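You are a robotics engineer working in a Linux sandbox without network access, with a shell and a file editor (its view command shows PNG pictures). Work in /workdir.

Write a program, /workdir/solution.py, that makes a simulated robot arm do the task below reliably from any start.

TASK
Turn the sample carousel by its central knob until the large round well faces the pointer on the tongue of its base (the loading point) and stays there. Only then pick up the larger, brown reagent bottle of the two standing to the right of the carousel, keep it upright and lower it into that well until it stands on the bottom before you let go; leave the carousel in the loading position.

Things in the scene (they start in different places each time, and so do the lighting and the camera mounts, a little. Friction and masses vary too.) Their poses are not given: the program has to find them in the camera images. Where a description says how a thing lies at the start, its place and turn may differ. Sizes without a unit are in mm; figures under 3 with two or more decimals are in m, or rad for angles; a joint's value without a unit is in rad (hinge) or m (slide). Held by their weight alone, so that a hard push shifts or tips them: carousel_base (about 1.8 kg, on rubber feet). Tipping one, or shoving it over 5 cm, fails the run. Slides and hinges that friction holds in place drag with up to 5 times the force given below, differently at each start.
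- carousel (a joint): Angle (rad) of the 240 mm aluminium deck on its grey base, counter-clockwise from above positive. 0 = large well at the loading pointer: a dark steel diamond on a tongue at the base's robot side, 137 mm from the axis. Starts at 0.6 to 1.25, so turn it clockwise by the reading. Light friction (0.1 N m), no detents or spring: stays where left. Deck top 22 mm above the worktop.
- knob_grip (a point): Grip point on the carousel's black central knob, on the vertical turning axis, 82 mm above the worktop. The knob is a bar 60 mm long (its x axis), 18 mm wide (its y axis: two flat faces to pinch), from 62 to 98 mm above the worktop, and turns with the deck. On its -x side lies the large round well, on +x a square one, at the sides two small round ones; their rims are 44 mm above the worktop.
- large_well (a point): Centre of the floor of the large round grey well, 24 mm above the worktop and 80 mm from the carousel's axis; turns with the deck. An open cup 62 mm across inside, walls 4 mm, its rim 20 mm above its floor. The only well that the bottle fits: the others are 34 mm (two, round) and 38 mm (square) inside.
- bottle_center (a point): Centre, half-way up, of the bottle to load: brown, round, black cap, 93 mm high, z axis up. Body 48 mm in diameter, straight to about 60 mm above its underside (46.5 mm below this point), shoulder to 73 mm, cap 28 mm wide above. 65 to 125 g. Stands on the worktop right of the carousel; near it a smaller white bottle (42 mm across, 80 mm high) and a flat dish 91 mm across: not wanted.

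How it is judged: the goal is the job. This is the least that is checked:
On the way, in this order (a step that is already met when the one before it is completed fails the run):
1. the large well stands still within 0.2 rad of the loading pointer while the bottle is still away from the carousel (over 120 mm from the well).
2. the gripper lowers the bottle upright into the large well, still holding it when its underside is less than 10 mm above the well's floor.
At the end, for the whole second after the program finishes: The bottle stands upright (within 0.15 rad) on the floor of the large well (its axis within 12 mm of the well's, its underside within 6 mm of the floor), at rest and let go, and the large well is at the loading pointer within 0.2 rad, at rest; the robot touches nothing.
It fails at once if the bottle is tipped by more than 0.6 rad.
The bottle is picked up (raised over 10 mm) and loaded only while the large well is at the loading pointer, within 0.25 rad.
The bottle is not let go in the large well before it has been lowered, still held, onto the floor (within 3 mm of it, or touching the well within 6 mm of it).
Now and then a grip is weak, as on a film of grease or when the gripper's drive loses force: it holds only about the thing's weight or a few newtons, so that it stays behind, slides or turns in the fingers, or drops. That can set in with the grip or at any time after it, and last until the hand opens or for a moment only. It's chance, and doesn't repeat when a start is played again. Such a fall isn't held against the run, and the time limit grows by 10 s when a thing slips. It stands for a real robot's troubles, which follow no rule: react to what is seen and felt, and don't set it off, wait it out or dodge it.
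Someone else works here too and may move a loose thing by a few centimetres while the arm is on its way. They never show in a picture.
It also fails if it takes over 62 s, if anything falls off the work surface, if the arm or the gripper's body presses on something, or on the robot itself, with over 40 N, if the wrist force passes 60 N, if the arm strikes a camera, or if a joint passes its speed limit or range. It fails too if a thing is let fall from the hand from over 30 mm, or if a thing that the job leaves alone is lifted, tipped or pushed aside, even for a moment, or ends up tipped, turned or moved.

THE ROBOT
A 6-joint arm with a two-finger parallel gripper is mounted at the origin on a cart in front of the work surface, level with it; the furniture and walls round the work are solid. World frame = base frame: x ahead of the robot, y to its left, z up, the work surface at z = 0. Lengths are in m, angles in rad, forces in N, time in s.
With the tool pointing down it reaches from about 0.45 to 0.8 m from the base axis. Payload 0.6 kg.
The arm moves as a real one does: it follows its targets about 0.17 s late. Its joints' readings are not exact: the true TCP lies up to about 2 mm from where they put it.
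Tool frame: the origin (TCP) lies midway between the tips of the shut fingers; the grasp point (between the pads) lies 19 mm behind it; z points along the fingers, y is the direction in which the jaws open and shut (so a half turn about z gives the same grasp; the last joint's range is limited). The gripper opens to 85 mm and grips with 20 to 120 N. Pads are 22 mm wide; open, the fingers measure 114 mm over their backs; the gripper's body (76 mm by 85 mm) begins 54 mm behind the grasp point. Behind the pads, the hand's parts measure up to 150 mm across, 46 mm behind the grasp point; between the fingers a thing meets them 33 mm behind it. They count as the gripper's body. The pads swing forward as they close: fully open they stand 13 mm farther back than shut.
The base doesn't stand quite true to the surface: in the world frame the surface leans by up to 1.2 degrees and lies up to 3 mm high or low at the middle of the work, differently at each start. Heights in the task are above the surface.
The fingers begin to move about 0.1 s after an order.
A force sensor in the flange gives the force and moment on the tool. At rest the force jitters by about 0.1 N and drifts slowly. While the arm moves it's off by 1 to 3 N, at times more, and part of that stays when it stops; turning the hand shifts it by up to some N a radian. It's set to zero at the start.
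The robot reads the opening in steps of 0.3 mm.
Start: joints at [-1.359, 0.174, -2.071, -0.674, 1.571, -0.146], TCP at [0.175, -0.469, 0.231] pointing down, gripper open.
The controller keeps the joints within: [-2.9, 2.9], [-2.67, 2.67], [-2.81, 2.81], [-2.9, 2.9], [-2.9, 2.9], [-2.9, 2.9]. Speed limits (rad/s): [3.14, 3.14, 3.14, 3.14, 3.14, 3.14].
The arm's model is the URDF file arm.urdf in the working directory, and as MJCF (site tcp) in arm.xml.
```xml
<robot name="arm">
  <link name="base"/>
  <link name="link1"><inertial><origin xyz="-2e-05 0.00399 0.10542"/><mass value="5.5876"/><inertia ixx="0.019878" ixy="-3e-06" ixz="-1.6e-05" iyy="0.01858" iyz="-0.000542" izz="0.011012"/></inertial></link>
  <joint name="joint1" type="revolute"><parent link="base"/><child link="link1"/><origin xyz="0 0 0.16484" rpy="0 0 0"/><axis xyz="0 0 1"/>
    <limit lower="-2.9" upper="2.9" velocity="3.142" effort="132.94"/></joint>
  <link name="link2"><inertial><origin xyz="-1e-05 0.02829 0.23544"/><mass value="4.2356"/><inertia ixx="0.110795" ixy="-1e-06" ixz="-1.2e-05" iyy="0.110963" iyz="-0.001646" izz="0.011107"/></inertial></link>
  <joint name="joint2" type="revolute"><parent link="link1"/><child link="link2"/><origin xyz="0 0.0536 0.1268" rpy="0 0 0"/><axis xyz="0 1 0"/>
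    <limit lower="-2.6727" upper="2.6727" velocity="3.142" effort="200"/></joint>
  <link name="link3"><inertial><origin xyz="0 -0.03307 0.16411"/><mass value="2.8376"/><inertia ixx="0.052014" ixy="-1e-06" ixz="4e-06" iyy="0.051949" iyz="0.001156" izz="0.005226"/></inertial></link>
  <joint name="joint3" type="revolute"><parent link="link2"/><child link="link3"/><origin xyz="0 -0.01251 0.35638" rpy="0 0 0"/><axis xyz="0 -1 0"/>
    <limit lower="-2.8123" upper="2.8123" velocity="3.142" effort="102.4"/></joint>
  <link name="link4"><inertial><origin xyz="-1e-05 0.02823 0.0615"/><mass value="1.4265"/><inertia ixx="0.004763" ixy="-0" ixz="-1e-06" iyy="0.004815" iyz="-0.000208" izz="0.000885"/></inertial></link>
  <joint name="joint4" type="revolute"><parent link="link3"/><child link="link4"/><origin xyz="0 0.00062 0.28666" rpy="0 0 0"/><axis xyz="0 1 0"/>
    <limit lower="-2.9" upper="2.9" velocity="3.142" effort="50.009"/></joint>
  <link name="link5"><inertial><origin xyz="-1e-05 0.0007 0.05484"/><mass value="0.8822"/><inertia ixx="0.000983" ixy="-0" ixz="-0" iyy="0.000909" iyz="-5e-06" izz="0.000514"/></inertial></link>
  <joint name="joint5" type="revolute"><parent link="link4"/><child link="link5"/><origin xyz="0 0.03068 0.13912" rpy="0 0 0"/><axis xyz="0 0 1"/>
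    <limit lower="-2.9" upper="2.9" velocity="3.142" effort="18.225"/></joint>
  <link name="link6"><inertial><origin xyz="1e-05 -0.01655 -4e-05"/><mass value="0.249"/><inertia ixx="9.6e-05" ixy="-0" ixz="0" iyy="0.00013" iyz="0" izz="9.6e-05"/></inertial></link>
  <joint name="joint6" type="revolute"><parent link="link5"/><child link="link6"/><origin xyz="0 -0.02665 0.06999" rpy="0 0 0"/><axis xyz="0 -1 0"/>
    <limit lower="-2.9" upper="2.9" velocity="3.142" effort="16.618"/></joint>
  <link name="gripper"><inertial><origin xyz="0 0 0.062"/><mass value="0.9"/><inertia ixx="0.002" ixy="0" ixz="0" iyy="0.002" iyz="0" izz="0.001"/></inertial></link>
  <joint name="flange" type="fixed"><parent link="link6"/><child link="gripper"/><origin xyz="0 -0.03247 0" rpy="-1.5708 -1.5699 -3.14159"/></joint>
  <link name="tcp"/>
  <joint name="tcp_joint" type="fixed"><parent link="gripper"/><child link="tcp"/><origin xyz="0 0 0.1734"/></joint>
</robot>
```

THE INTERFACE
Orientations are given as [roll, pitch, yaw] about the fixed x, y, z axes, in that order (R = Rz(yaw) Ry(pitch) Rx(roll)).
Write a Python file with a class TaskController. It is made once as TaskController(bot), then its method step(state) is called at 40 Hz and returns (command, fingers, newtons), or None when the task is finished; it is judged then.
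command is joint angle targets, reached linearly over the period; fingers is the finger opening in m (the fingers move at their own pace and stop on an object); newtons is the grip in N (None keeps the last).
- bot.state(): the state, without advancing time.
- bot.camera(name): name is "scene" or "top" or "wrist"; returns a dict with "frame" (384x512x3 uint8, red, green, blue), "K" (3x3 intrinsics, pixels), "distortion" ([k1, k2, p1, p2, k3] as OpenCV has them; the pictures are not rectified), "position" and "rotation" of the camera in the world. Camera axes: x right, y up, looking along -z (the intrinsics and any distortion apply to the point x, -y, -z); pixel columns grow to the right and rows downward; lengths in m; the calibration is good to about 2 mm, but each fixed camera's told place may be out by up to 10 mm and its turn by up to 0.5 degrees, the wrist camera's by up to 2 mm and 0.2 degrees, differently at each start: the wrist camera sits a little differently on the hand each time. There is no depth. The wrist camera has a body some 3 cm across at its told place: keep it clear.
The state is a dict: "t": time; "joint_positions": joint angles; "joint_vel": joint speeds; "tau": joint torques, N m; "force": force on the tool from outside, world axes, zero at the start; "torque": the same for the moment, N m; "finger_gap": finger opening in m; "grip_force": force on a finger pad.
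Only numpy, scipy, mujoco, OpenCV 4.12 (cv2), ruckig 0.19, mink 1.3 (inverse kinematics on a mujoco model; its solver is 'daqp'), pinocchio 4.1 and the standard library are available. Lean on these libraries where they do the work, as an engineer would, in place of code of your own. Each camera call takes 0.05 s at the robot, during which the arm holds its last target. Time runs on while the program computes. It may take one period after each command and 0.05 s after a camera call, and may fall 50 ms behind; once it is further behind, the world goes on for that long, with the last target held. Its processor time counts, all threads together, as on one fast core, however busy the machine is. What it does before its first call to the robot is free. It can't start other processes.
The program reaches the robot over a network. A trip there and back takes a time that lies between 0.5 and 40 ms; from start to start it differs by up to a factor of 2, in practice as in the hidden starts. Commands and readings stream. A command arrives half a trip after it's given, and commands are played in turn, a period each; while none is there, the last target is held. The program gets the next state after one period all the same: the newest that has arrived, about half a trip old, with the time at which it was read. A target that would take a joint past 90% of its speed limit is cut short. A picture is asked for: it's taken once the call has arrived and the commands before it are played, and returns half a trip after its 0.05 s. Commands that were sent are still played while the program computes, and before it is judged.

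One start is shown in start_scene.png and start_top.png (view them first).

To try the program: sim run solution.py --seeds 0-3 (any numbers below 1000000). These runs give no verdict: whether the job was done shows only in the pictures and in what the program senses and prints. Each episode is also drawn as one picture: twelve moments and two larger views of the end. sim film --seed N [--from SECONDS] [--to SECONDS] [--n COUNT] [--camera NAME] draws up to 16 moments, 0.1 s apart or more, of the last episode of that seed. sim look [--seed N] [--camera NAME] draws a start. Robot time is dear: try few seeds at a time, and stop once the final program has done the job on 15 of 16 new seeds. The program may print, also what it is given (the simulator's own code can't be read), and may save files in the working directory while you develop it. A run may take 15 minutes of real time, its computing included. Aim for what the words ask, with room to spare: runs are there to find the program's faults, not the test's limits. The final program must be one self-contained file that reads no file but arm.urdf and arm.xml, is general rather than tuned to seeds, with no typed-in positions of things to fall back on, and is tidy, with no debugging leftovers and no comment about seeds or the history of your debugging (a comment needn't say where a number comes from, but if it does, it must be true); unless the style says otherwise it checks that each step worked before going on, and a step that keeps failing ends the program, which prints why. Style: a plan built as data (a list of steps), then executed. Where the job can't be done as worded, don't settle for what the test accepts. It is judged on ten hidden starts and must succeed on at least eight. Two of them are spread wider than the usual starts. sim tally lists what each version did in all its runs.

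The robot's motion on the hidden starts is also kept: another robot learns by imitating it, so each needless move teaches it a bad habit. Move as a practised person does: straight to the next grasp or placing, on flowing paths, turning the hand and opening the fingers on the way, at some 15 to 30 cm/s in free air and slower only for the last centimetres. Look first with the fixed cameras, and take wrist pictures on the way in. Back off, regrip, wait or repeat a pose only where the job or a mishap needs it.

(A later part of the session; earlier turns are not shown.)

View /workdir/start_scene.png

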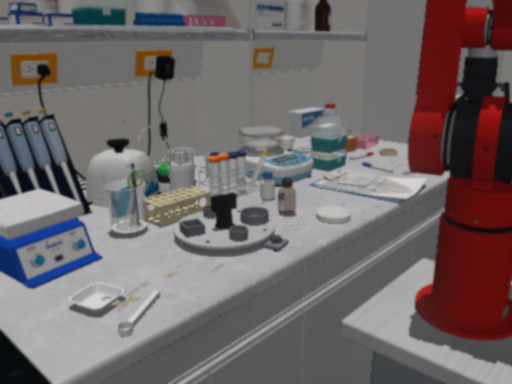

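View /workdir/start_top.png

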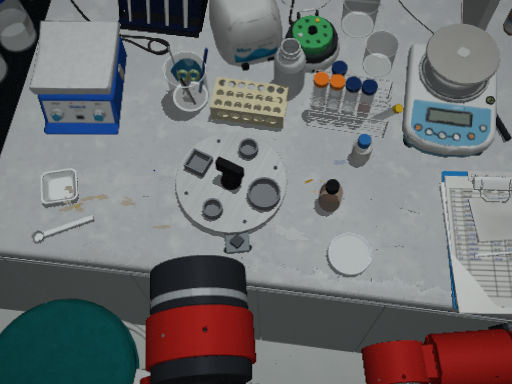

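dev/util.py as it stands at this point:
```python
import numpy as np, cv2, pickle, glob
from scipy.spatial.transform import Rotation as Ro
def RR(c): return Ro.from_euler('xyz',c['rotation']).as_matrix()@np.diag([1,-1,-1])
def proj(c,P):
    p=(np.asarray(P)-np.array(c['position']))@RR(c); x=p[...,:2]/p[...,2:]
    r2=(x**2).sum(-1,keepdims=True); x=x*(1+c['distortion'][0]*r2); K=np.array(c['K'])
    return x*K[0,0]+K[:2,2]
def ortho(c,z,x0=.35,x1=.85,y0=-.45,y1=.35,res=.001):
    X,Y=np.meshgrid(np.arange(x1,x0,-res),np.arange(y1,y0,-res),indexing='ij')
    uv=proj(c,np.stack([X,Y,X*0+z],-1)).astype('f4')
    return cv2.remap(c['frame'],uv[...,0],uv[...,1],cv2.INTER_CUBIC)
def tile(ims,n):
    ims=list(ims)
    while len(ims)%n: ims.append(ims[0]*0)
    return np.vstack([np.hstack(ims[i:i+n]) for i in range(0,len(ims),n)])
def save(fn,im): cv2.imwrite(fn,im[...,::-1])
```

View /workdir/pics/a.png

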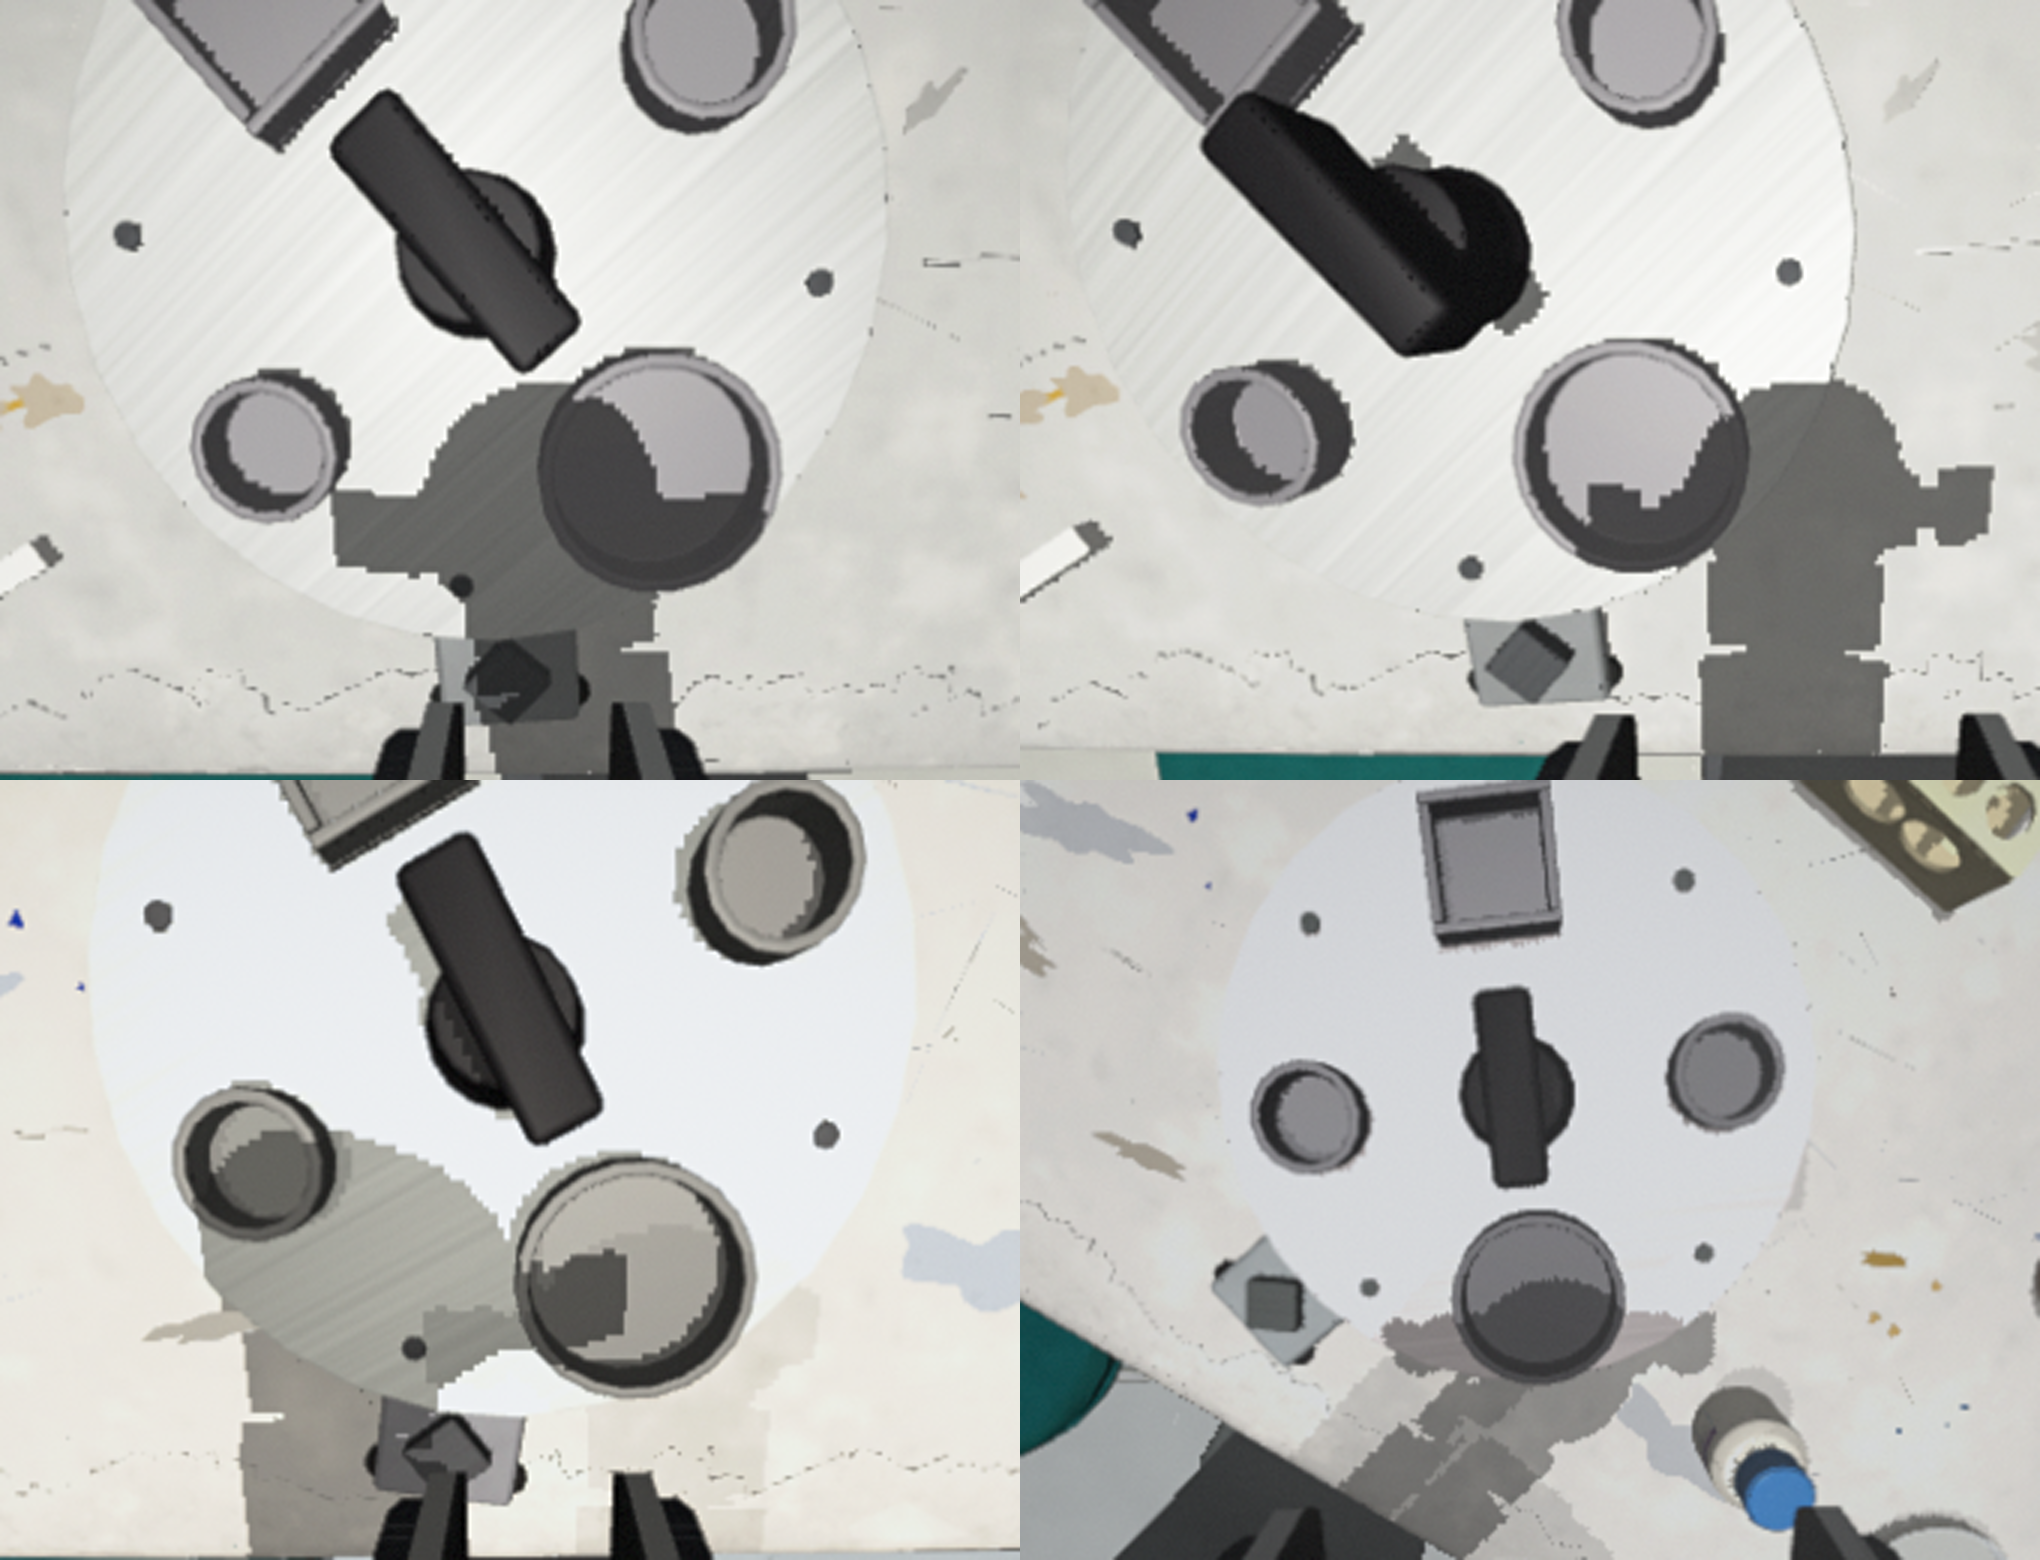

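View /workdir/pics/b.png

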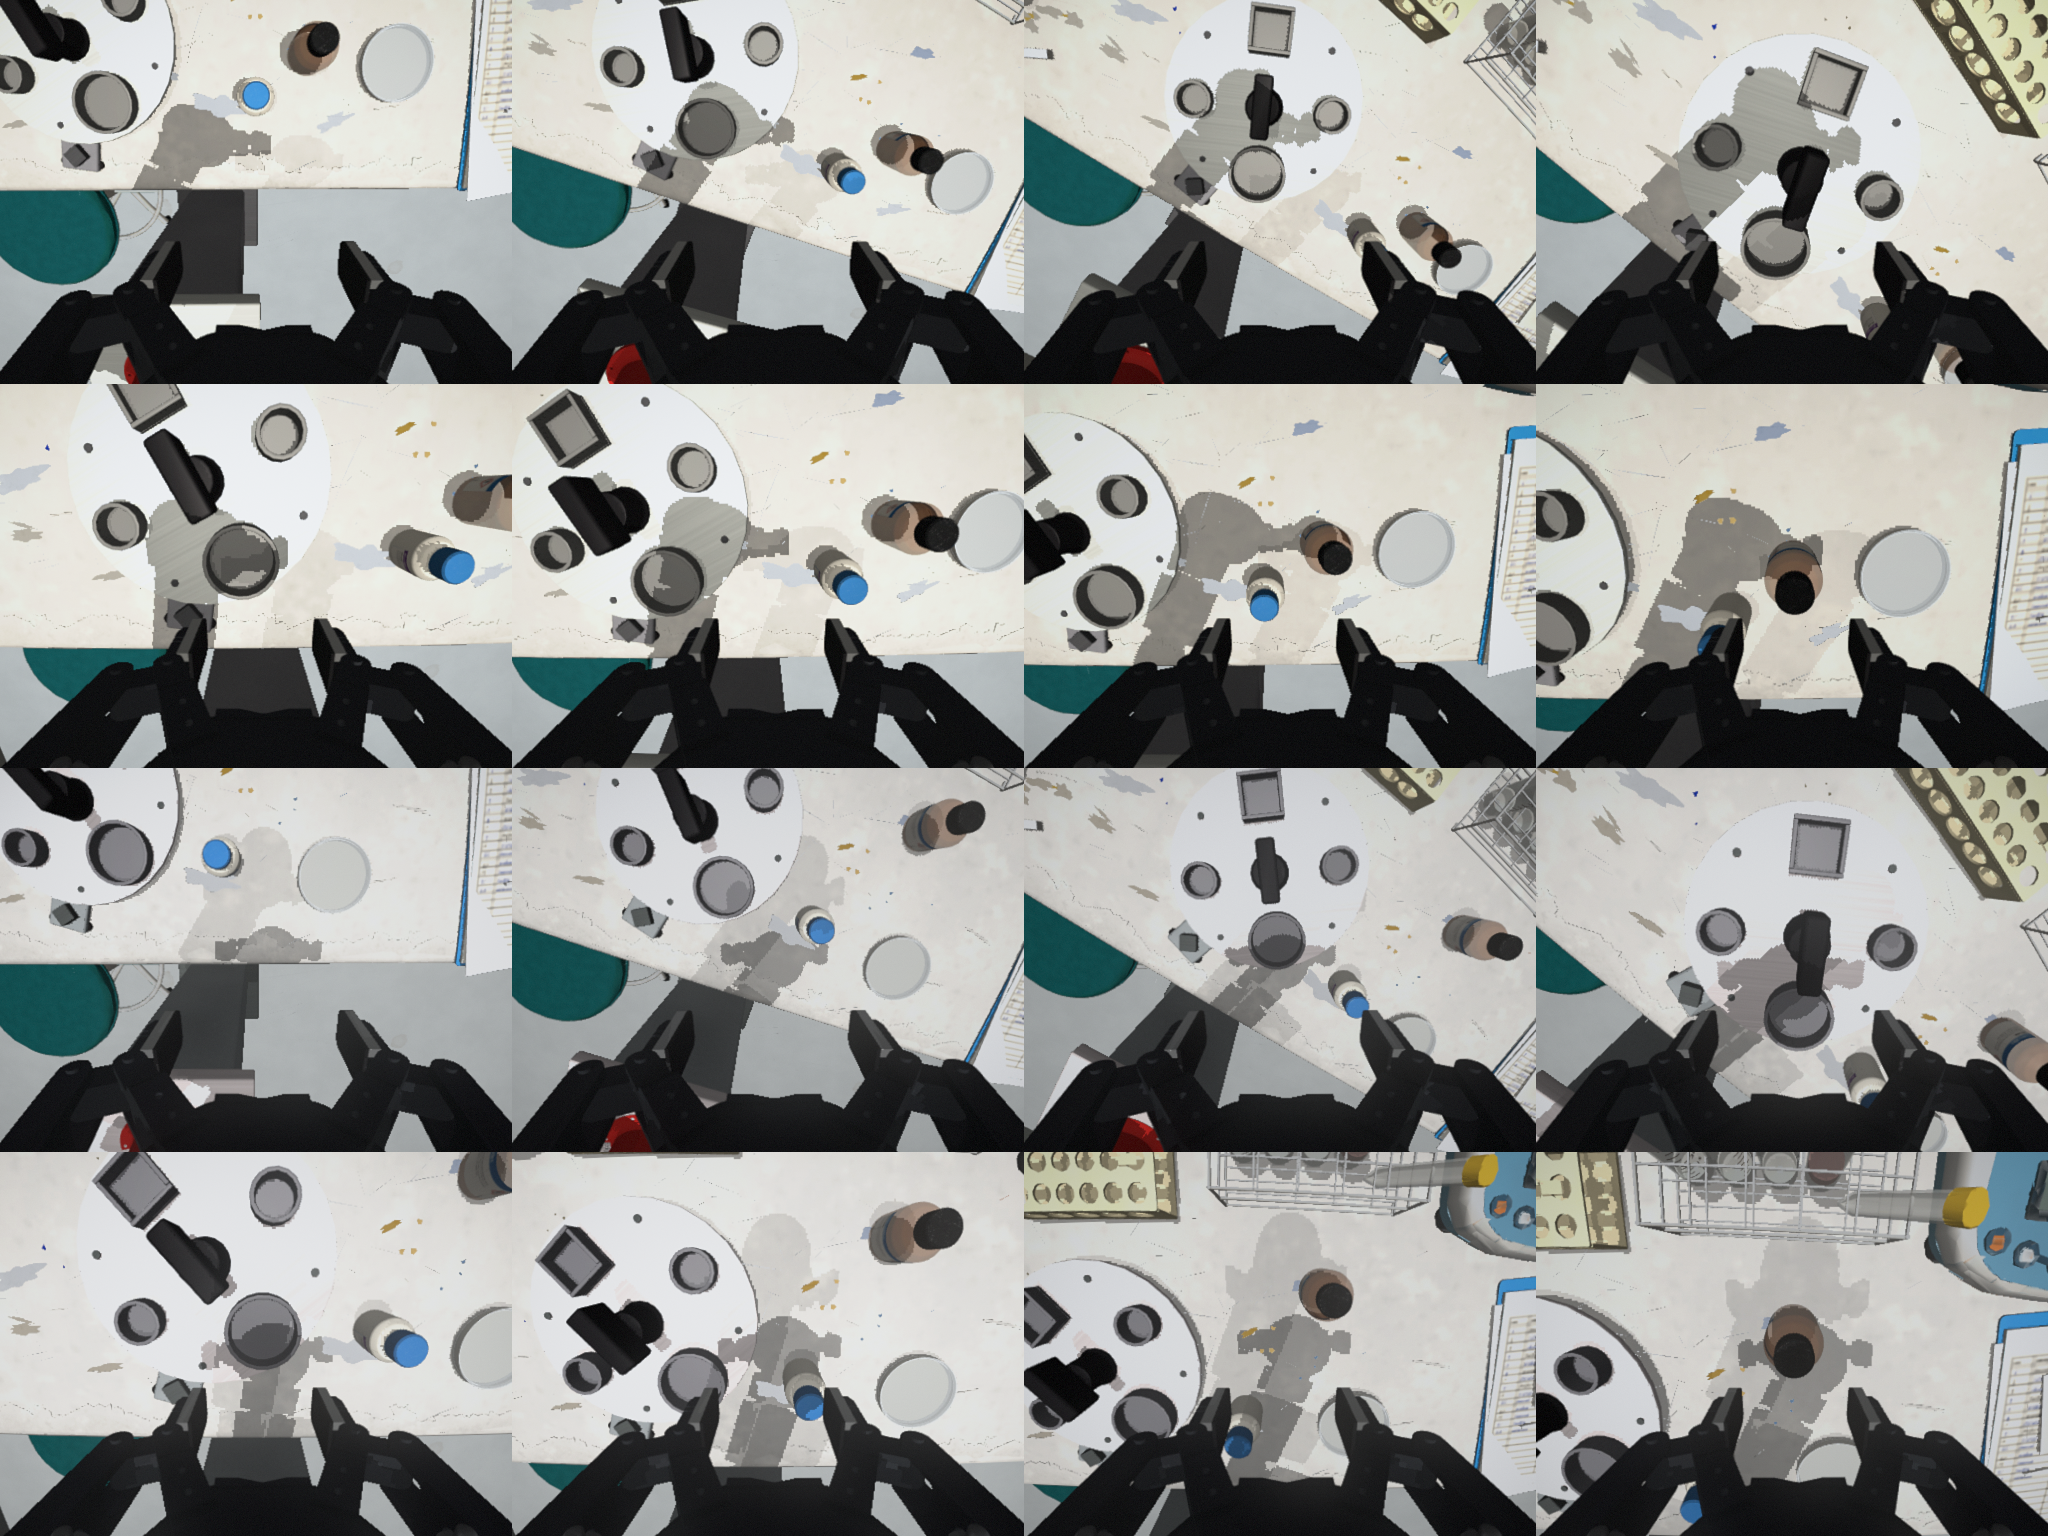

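```bash
cd /workdir/dev; cat > perc.py <<'E'
from dataclasses import dataclass

import cv2
import numpy as np
from scipy.optimize import least_squares
from scipy.spatial.transform import Rotation

cv2.setNumThreads(1)

# ---- shapes
DECK_Z, RIM_Z, FLOOR_Z = 0.022, 0.044, 0.024
WELL_ORBIT, POINTER_ORBIT = 0.080, 0.137
KNOB_TOP, KNOB_WIDTH = 0.098, 0.018
BOTTLE_TOP, BOTTLE_RADIUS, CAP_WIDTH = 0.093, 0.024, 0.028
WHITE_TOP, WHITE_RADIUS = 0.080, 0.021


def lathe(x, y, *rings, sides=24):
    """Vertices of an upright round solid; each ring is (radius, height)."""
    a = np.linspace(0, 2 * np.pi, sides, endpoint=False)
    return np.vstack([np.c_[x + r * np.cos(a), y + r * np.sin(a), np.full(sides, z)] for r, z in rings])


def box(xs, ys, zs):
    return np.array([(x, y, z) for x in xs for y in ys for z in zs])


def placed(points, pose):
    """Carry points from a thing's frame to the world; a pose is (x, y, z, yaw)."""
    c, s = np.cos(pose[3]), np.sin(pose[3])
    return points @ np.array([[c, s, 0], [-s, c, 0], [0, 0, 1]]) + pose[:3]


@dataclass
class Part:
    """A convex piece of a thing, with its rough shade against the worktop: (log brightness, log red/blue)."""
    vertices: np.ndarray
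    shade: tuple


GREY, BLACK, BROWN, BLUE, WHITE = (-0.8, 0), (-1.8, 0), (-0.8, 0.9), (-0.6, -2.0), (0, 0)
def carousel(so=.08,sq=.08,sh=.023,sc=.104,hub=.02):
  return [
    *(Part(lathe(x*sc*.7071, y*sc*.7071, (0.0035, DECK_Z + 0.001), sides=8), GREY) for x in (-1, 1) for y in (-1, 1)),
    Part(lathe(-WELL_ORBIT, 0, (0.035, DECK_Z), (0.035, RIM_Z)), GREY),
    *(Part(lathe(0, y, (0.021, DECK_Z), (0.021, RIM_Z)), GREY) for y in (-so, so)),
    Part(box((sq - sh, sq + sh), (-sh, sh), (DECK_Z, RIM_Z)), GREY),
    Part(lathe(0, 0, (hub, DECK_Z), (hub, 0.062)), BLACK),
    Part(box((-0.030, 0.030), (-0.009, 0.009), (0.062, KNOB_TOP)), BLACK),
  ]
CAROUSEL=carousel()
BOTTLE = [
    Part(lathe(0, 0, (BOTTLE_RADIUS, 0.002), (BOTTLE_RADIUS, 0.060), (0.013, 0.073)), BROWN),
    Part(lathe(0, 0, (CAP_WIDTH / 2, 0.075), (CAP_WIDTH / 2, BOTTLE_TOP)), BLACK),
]
WHITE_BOTTLE = [
    Part(lathe(0, 0, (WHITE_RADIUS, 0), (WHITE_RADIUS, 0.052), (0.012, 0.063)), WHITE),
    Part(lathe(0, 0, (0.013, 0.064), (0.013, WHITE_TOP)), BLUE),
]


def hand_solids(gap):
    """Boxes in the tool frame that cover the hand as the wrist camera sees it."""
    h, tip = gap / 2, -0.013 * (gap / 0.085) ** 2
    solids = [box((-0.04, 0.04), (-0.075, 0.075), (-0.10, -0.073))]
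    for s in (-1, 1):
        solids += [box((-0.012, 0.012), (s * (h - 0.001), s * (h + 0.010)), (-0.045, tip + 0.001)),
                   box((-0.014, 0.014), (s * h, s * (h + 0.017)), (-0.060, tip - 0.018)),
                   box((-0.020, 0.020), (s * (h - 0.006), s * (h + 0.036)), (-0.090, tip - 0.042))]
    return solids


class View:
    """One picture with its camera model."""

    def __init__(self, shot):
        self.frame = shot["frame"]
        self.K, self.distortion = np.array(shot["K"]), np.array(shot["distortion"])
        self.eye = np.array(shot["position"])
        self.axes = Rotation.from_euler("xyz", shot["rotation"]).as_matrix() * [1, -1, -1]
        self.grey = cv2.cvtColor(self.frame.astype(np.float32), cv2.COLOR_RGB2GRAY)
        self.clear = np.zeros(self.grey.shape, np.uint8)
        self.clear[2:-2, 2:-2] = 1

    def project(self, points):
        p = (points - self.eye) @ self.axes
        xy = np.clip(p[..., :2] / np.maximum(p[..., 2:], 0.01), -1.8, 1.8)
        x, y = xy[..., 0], xy[..., 1]
        k1, k2, p1, p2, k3 = self.distortion
        r2 = x * x + y * y
        radial = 1 + r2 * (k1 + r2 * (k2 + r2 * k3))
        u = x * radial + 2 * p1 * x * y + p2 * (r2 + 2 * x * x)
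        v = y * radial + 2 * p2 * x * y + p1 * (r2 + 2 * y * y)
        return np.stack([self.K[0, 0] * u + self.K[0, 2], self.K[1, 1] * v + self.K[1, 2]], -1)

    def hide(self, solids):
        """Mark the pixels that these solids cover as not to be used."""
        for vertices in solids:
            hull = cv2.convexHull(self.project(vertices).round().astype(np.int32))
            cv2.fillConvexPoly(self.clear, hull, 0)
            cv2.polylines(self.clear, [hull], True, 0, 5)

    @staticmethod
    def sample(image, pixels, how=cv2.INTER_LINEAR):
        return cv2.remap(image, pixels.astype(np.float32), None, how)

    def usable(self, pixels):
        return self.sample(self.clear, pixels, cv2.INTER_NEAREST) > 0


def search(view, parts, guess, reach, yaws, size, cell):
    """Slide the thing's drawn likeness over a plan view of the picture; returns the best pose and its match."""
    level = guess[2] + np.mean([p.vertices[:, 2].mean() for p in parts])
    half = round(size / cell)
    nx, ny = (np.round(np.broadcast_to(reach, 2) / cell)).astype(int)
    gx, gy = np.mgrid[-nx - half:nx + half + 1, -ny - half:ny + half + 1] * cell
    pixels = view.project(np.dstack([guess[0] + gx, guess[1] + gy, np.full(gx.shape, level)]))
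    usable = view.usable(pixels)
    if usable.mean() < 0.2:
        return guess, 0.0
    rgb = np.log(view.sample(view.frame, pixels).astype(np.float32) + 12)
    plan = np.dstack([rgb.mean(2), 2 * (rgb[..., 0] - rgb[..., 2])])
    plan = (plan - np.median(plan[usable], 0)) * usable[..., None]
    best = (0.0, guess)
    for yaw in yaws:
        likeness = np.zeros((2 * half + 1, 2 * half + 1, 2), np.float32)
        for part in parts:
            ray = placed(part.vertices, [*guess[:3], yaw]) - view.eye
            xy = view.eye[:2] + ray[:, :2] * (level - view.eye[2]) / ray[:, 2:]
            corners = (((xy - guess[:2]) / cell + half)[:, ::-1] * 16).astype(np.int32)
            cv2.fillConvexPoly(likeness, cv2.convexHull(corners), part.shade, shift=4)
        _, match, _, (j, i) = cv2.minMaxLoc(cv2.matchTemplate(plan, likeness, cv2.TM_CCOEFF_NORMED))
        if match > best[0]:
            best = (match, np.array([guess[0] + (i - nx) * cell, guess[1] + (j - ny) * cell, guess[2], yaw]))
    return best[1], best[0]


def outline(view, parts, pose, spacing=3.0):
    """Points (thing frame) on the parts' outlines that no later part covers, and their outward pixel normals."""
    covered = np.zeros_like(view.clear)
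    shades = np.zeros(view.clear.shape, np.float32)
    points, normals, hulls = [], [], []
    for part in parts:
        pixels = view.project(placed(part.vertices, pose)).astype(np.float32)
        order = cv2.convexHull(pixels, returnPoints=False).ravel()
        ring = np.r_[order, order[0]]
        sides = np.diff(pixels[ring], axis=0)
        lengths = np.maximum(np.hypot(*sides.T), 1e-6)
        ends = np.cumsum(lengths)
        at = np.arange(spacing / 2, ends[-1], spacing)
        k = np.searchsorted(ends, at)
        back = ((ends[k] - at) / lengths[k])[:, None]
        points.append(part.vertices[ring[k]] * back + part.vertices[ring[k + 1]] * (1 - back))
        normals.append(np.c_[sides[k, 1], -sides[k, 0]] / lengths[k, None])
        hulls.append(pixels[order].round().astype(np.int32))
    index = np.concatenate([np.full(len(p), i) for i, p in enumerate(points)])
    points, normals = np.vstack(points), np.vstack(normals)
    for i, (part, hull) in enumerate(zip(parts, hulls)):
        cv2.fillConvexPoly(covered, hull, i + 1)
    pixels = view.project(placed(points, pose))
    probes = pixels[:, None] + normals[:, None] * np.array([-2.0, 3.0])[:, None]
    inside, outside = view.sample(covered, probes, cv2.INTER_NEAREST).T
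    brightness = np.array([0] + [p.shade[0] for p in parts])
    keep = (inside == index + 1) & (brightness[outside] > brightness[inside]) & view.usable(probes).all(1)
    return points[keep], normals[keep]


def fit(view, parts, guess, spread, widths=(7, 3, 2)):
    """Pull the thing's outline onto the picture's dark-to-light edges, held loosely (spread) to the guess.

    Returns the pose and the share of the outline that then lies on an edge."""
    pose = np.array(guess, float)
    for width in widths:
        points, normals = outline(view, parts, pose)
        if len(points) < 15:
            return pose, 0.0
        pixels = view.project(placed(points, pose))
        offsets = np.arange(-width - 1, width + 1.1, 0.5)
        profile = view.sample(view.grey, pixels[:, None] + normals[:, None] * offsets[:, None])
        rise = profile[:, 2:] - profile[:, :-2]
        contrast = rise / (profile[:, 2:] + profile[:, :-2] + 24)
        offsets, rows = offsets[1:-1], np.arange(len(points))
        k = (np.minimum(contrast, 0.15) * np.exp(-0.5 * (offsets / width) ** 2))[:, 1:-1].argmax(1) + 1
        for _ in range(3):
            k = np.clip(k + np.argmax([rise[rows, k + d] for d in (-1, 0, 1)], 0) - 1, 1, len(offsets) - 2)
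        a, b, c = (rise[rows, k + d] for d in (-1, 0, 1))
        shift = offsets[k] + np.clip(0.25 * (c - a) / np.maximum(2 * b - a - c, 1e-3), -0.5, 0.5)
        found = contrast[rows, k] > 0.03
        if found.sum() < 10:
            return pose, 0.0
        edges = (pixels + normals * shift[:, None])[found]
        points, normals = points[found], normals[found]

        def misfit(p):
            return ((view.project(placed(points, p)) - edges) * normals).sum(1)

        scale = width / 5
        def residuals(p):
            e = misfit(p)
            return np.r_[np.sign(e) * scale * np.sqrt(np.log1p((e / scale) ** 2)), (p - guess) / spread]
        pose = least_squares(residuals, pose, method="lm", x_scale=[1e-3, 1e-3, 1e-3, 1e-2], xtol=1e-4, ftol=1e-3).x
    return pose, (np.abs(misfit(pose)) < 1.0).sum() / len(found)
E
cat > t1.py <<'E'
from util import *
from perc import *
import time,mujoco
np.set_printoptions(precision=4,suppress=True,linewidth=150)
D=[pickle.load(open(f,'rb')) for f in sorted(glob.glob('../data/cap*'))]
ims=[]
def draw(v,parts,pose,im,k=2):
    p,n=outline(v,parts,pose)
    for u in v.project(placed(p,pose)): cv2.circle(im,tuple(((u+.5)*k-.5).round().astype(int).tolist()),0,(255,0,0),-1)
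if __name__=='__main__':
  for d in D:
    t=time.process_time();v=View(d['top'])
    c,m=search(v,CAROUSEL,np.array([.55,.1,0,0]),(.15,.25),np.arange(-.2,2.1,.1),.12,.004)
    c2,s=fit(v,CAROUSEL,c,np.array([.02,.02,.001,.2]),(3,2))
    b,mb=search(v,BOTTLE,np.array([.53,c[1]-.38,0,0]),(.2,.25),[0],.05,.003)
    w,mw=search(v,WHITE_BOTTLE,np.array([.53,c[1]-.38,0,0]),(.2,.25),[0],.04,.003)
    print(c,round(m,2),c2,round(s,2),b,round(mb,2),w,round(mw,2),round(time.process_time()-t,3))
    im=cv2.resize(v.frame,None,fx=2,fy=2); draw(v,CAROUSEL,c2,im);draw(v,BOTTLE,b,im);draw(v,WHITE_BOTTLE,w,im);ims.append(im[200:560,160:900])
  save('../pics/a.png',tile(ims,3))
E
python t1.py
```

View /workdir/pics/a.png

```text
[0.53  0.196 0.    1.1  ] 0.78 [ 0.5315  0.1967 -0.0001  1.1094] 0.64 [ 0.461 -0.028  0.     0.   ] 0.85 [ 0.641 -0.193  0.     0.   ] 0.9 0.255
[0.578 0.172 0.    0.7  ] 0.83 [ 0.58    0.1749 -0.      0.7056] 0.7 [ 0.59  -0.241  0.     0.   ] 0.84 [ 0.533 -0.172  0.     0.   ] 0.85 0.241
[0.53  0.156 0.    0.7  ] 0.81 [ 0.5305  0.1537 -0.0002  0.7208] 0.64 [ 0.407 -0.365  0.     0.   ] 0.78 [ 0.65  -0.251  0.     0.   ] 0.91 0.239
[0.53 0.12 0.   0.8 ] 0.84 [0.5287 0.1207 0.     0.7865] 0.8 [ 0.551 -0.134  0.     0.   ] 0.79 [ 0.545 -0.311  0.     0.   ] 0.9 0.283
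[0.542 0.044 0.    0.7  ] 0.84 [ 0.5414  0.044  -0.0003  0.6949] 0.79 [ 0.62 -0.21  0.    0.  ] 0.74 [ 0.473 -0.117  0.     0.   ] 0.83 0.327
[0.53 0.06 0.   0.5 ] 0.82 [ 0.5319  0.0593 -0.0002  0.4807] 0.71 [ 0.515 -0.218  0.     0.   ] 0.81 [ 0.464 -0.149  0.     0.   ] 0.81 0.256
[0.518 0.072 0.    1.2  ] 0.83 [ 0.52    0.0706 -0.0001  1.159 ] 0.76 [ 0.566 -0.218  0.     0.   ] 0.84 [ 0.473 -0.131  0.     0.   ] 0.82 0.243
[0.574 0.16  0.    0.6  ] 0.86 [0.5749 0.1597 0.     0.6056] 0.85 [ 0.47  -0.217  0.     0.   ] 0.81 [ 0.56  -0.223  0.     0.   ] 0.86 0.245
[0.526 0.136 0.    1.4  ] 0.79 [ 0.5258  0.1371 -0.0001  1.366 ] 0.78 [ 0.572 -0.34   0.     0.   ] 0.85 [ 0.449 -0.343  0.     0.   ] 0.87 0.262
[0.522 0.14  0.    1.3  ] 0.79 [ 0.5225  0.1395 -0.0001  1.2557] 0.73 [ 0.632 -0.036  0.     0.   ] 0.67 [ 0.491 -0.3    0.     0.   ] 0.88 0.242
[0.546 0.024 0.    0.7  ] 0.87 [ 0.5453  0.0251 -0.0001  0.6858] 0.8 [ 0.458 -0.182  0.     0.   ] 0.78 [ 0.62  -0.197  0.     0.   ] 0.88 0.23
[0.506 0.024 0.    0.4  ] 0.82 [ 0.5056  0.0244 -0.0002  0.3728] 0.81 [ 0.503 -0.191  0.     0.   ] 0.75 [ 0.449 -0.281  0.     0.   ] 0.88 0.257
```

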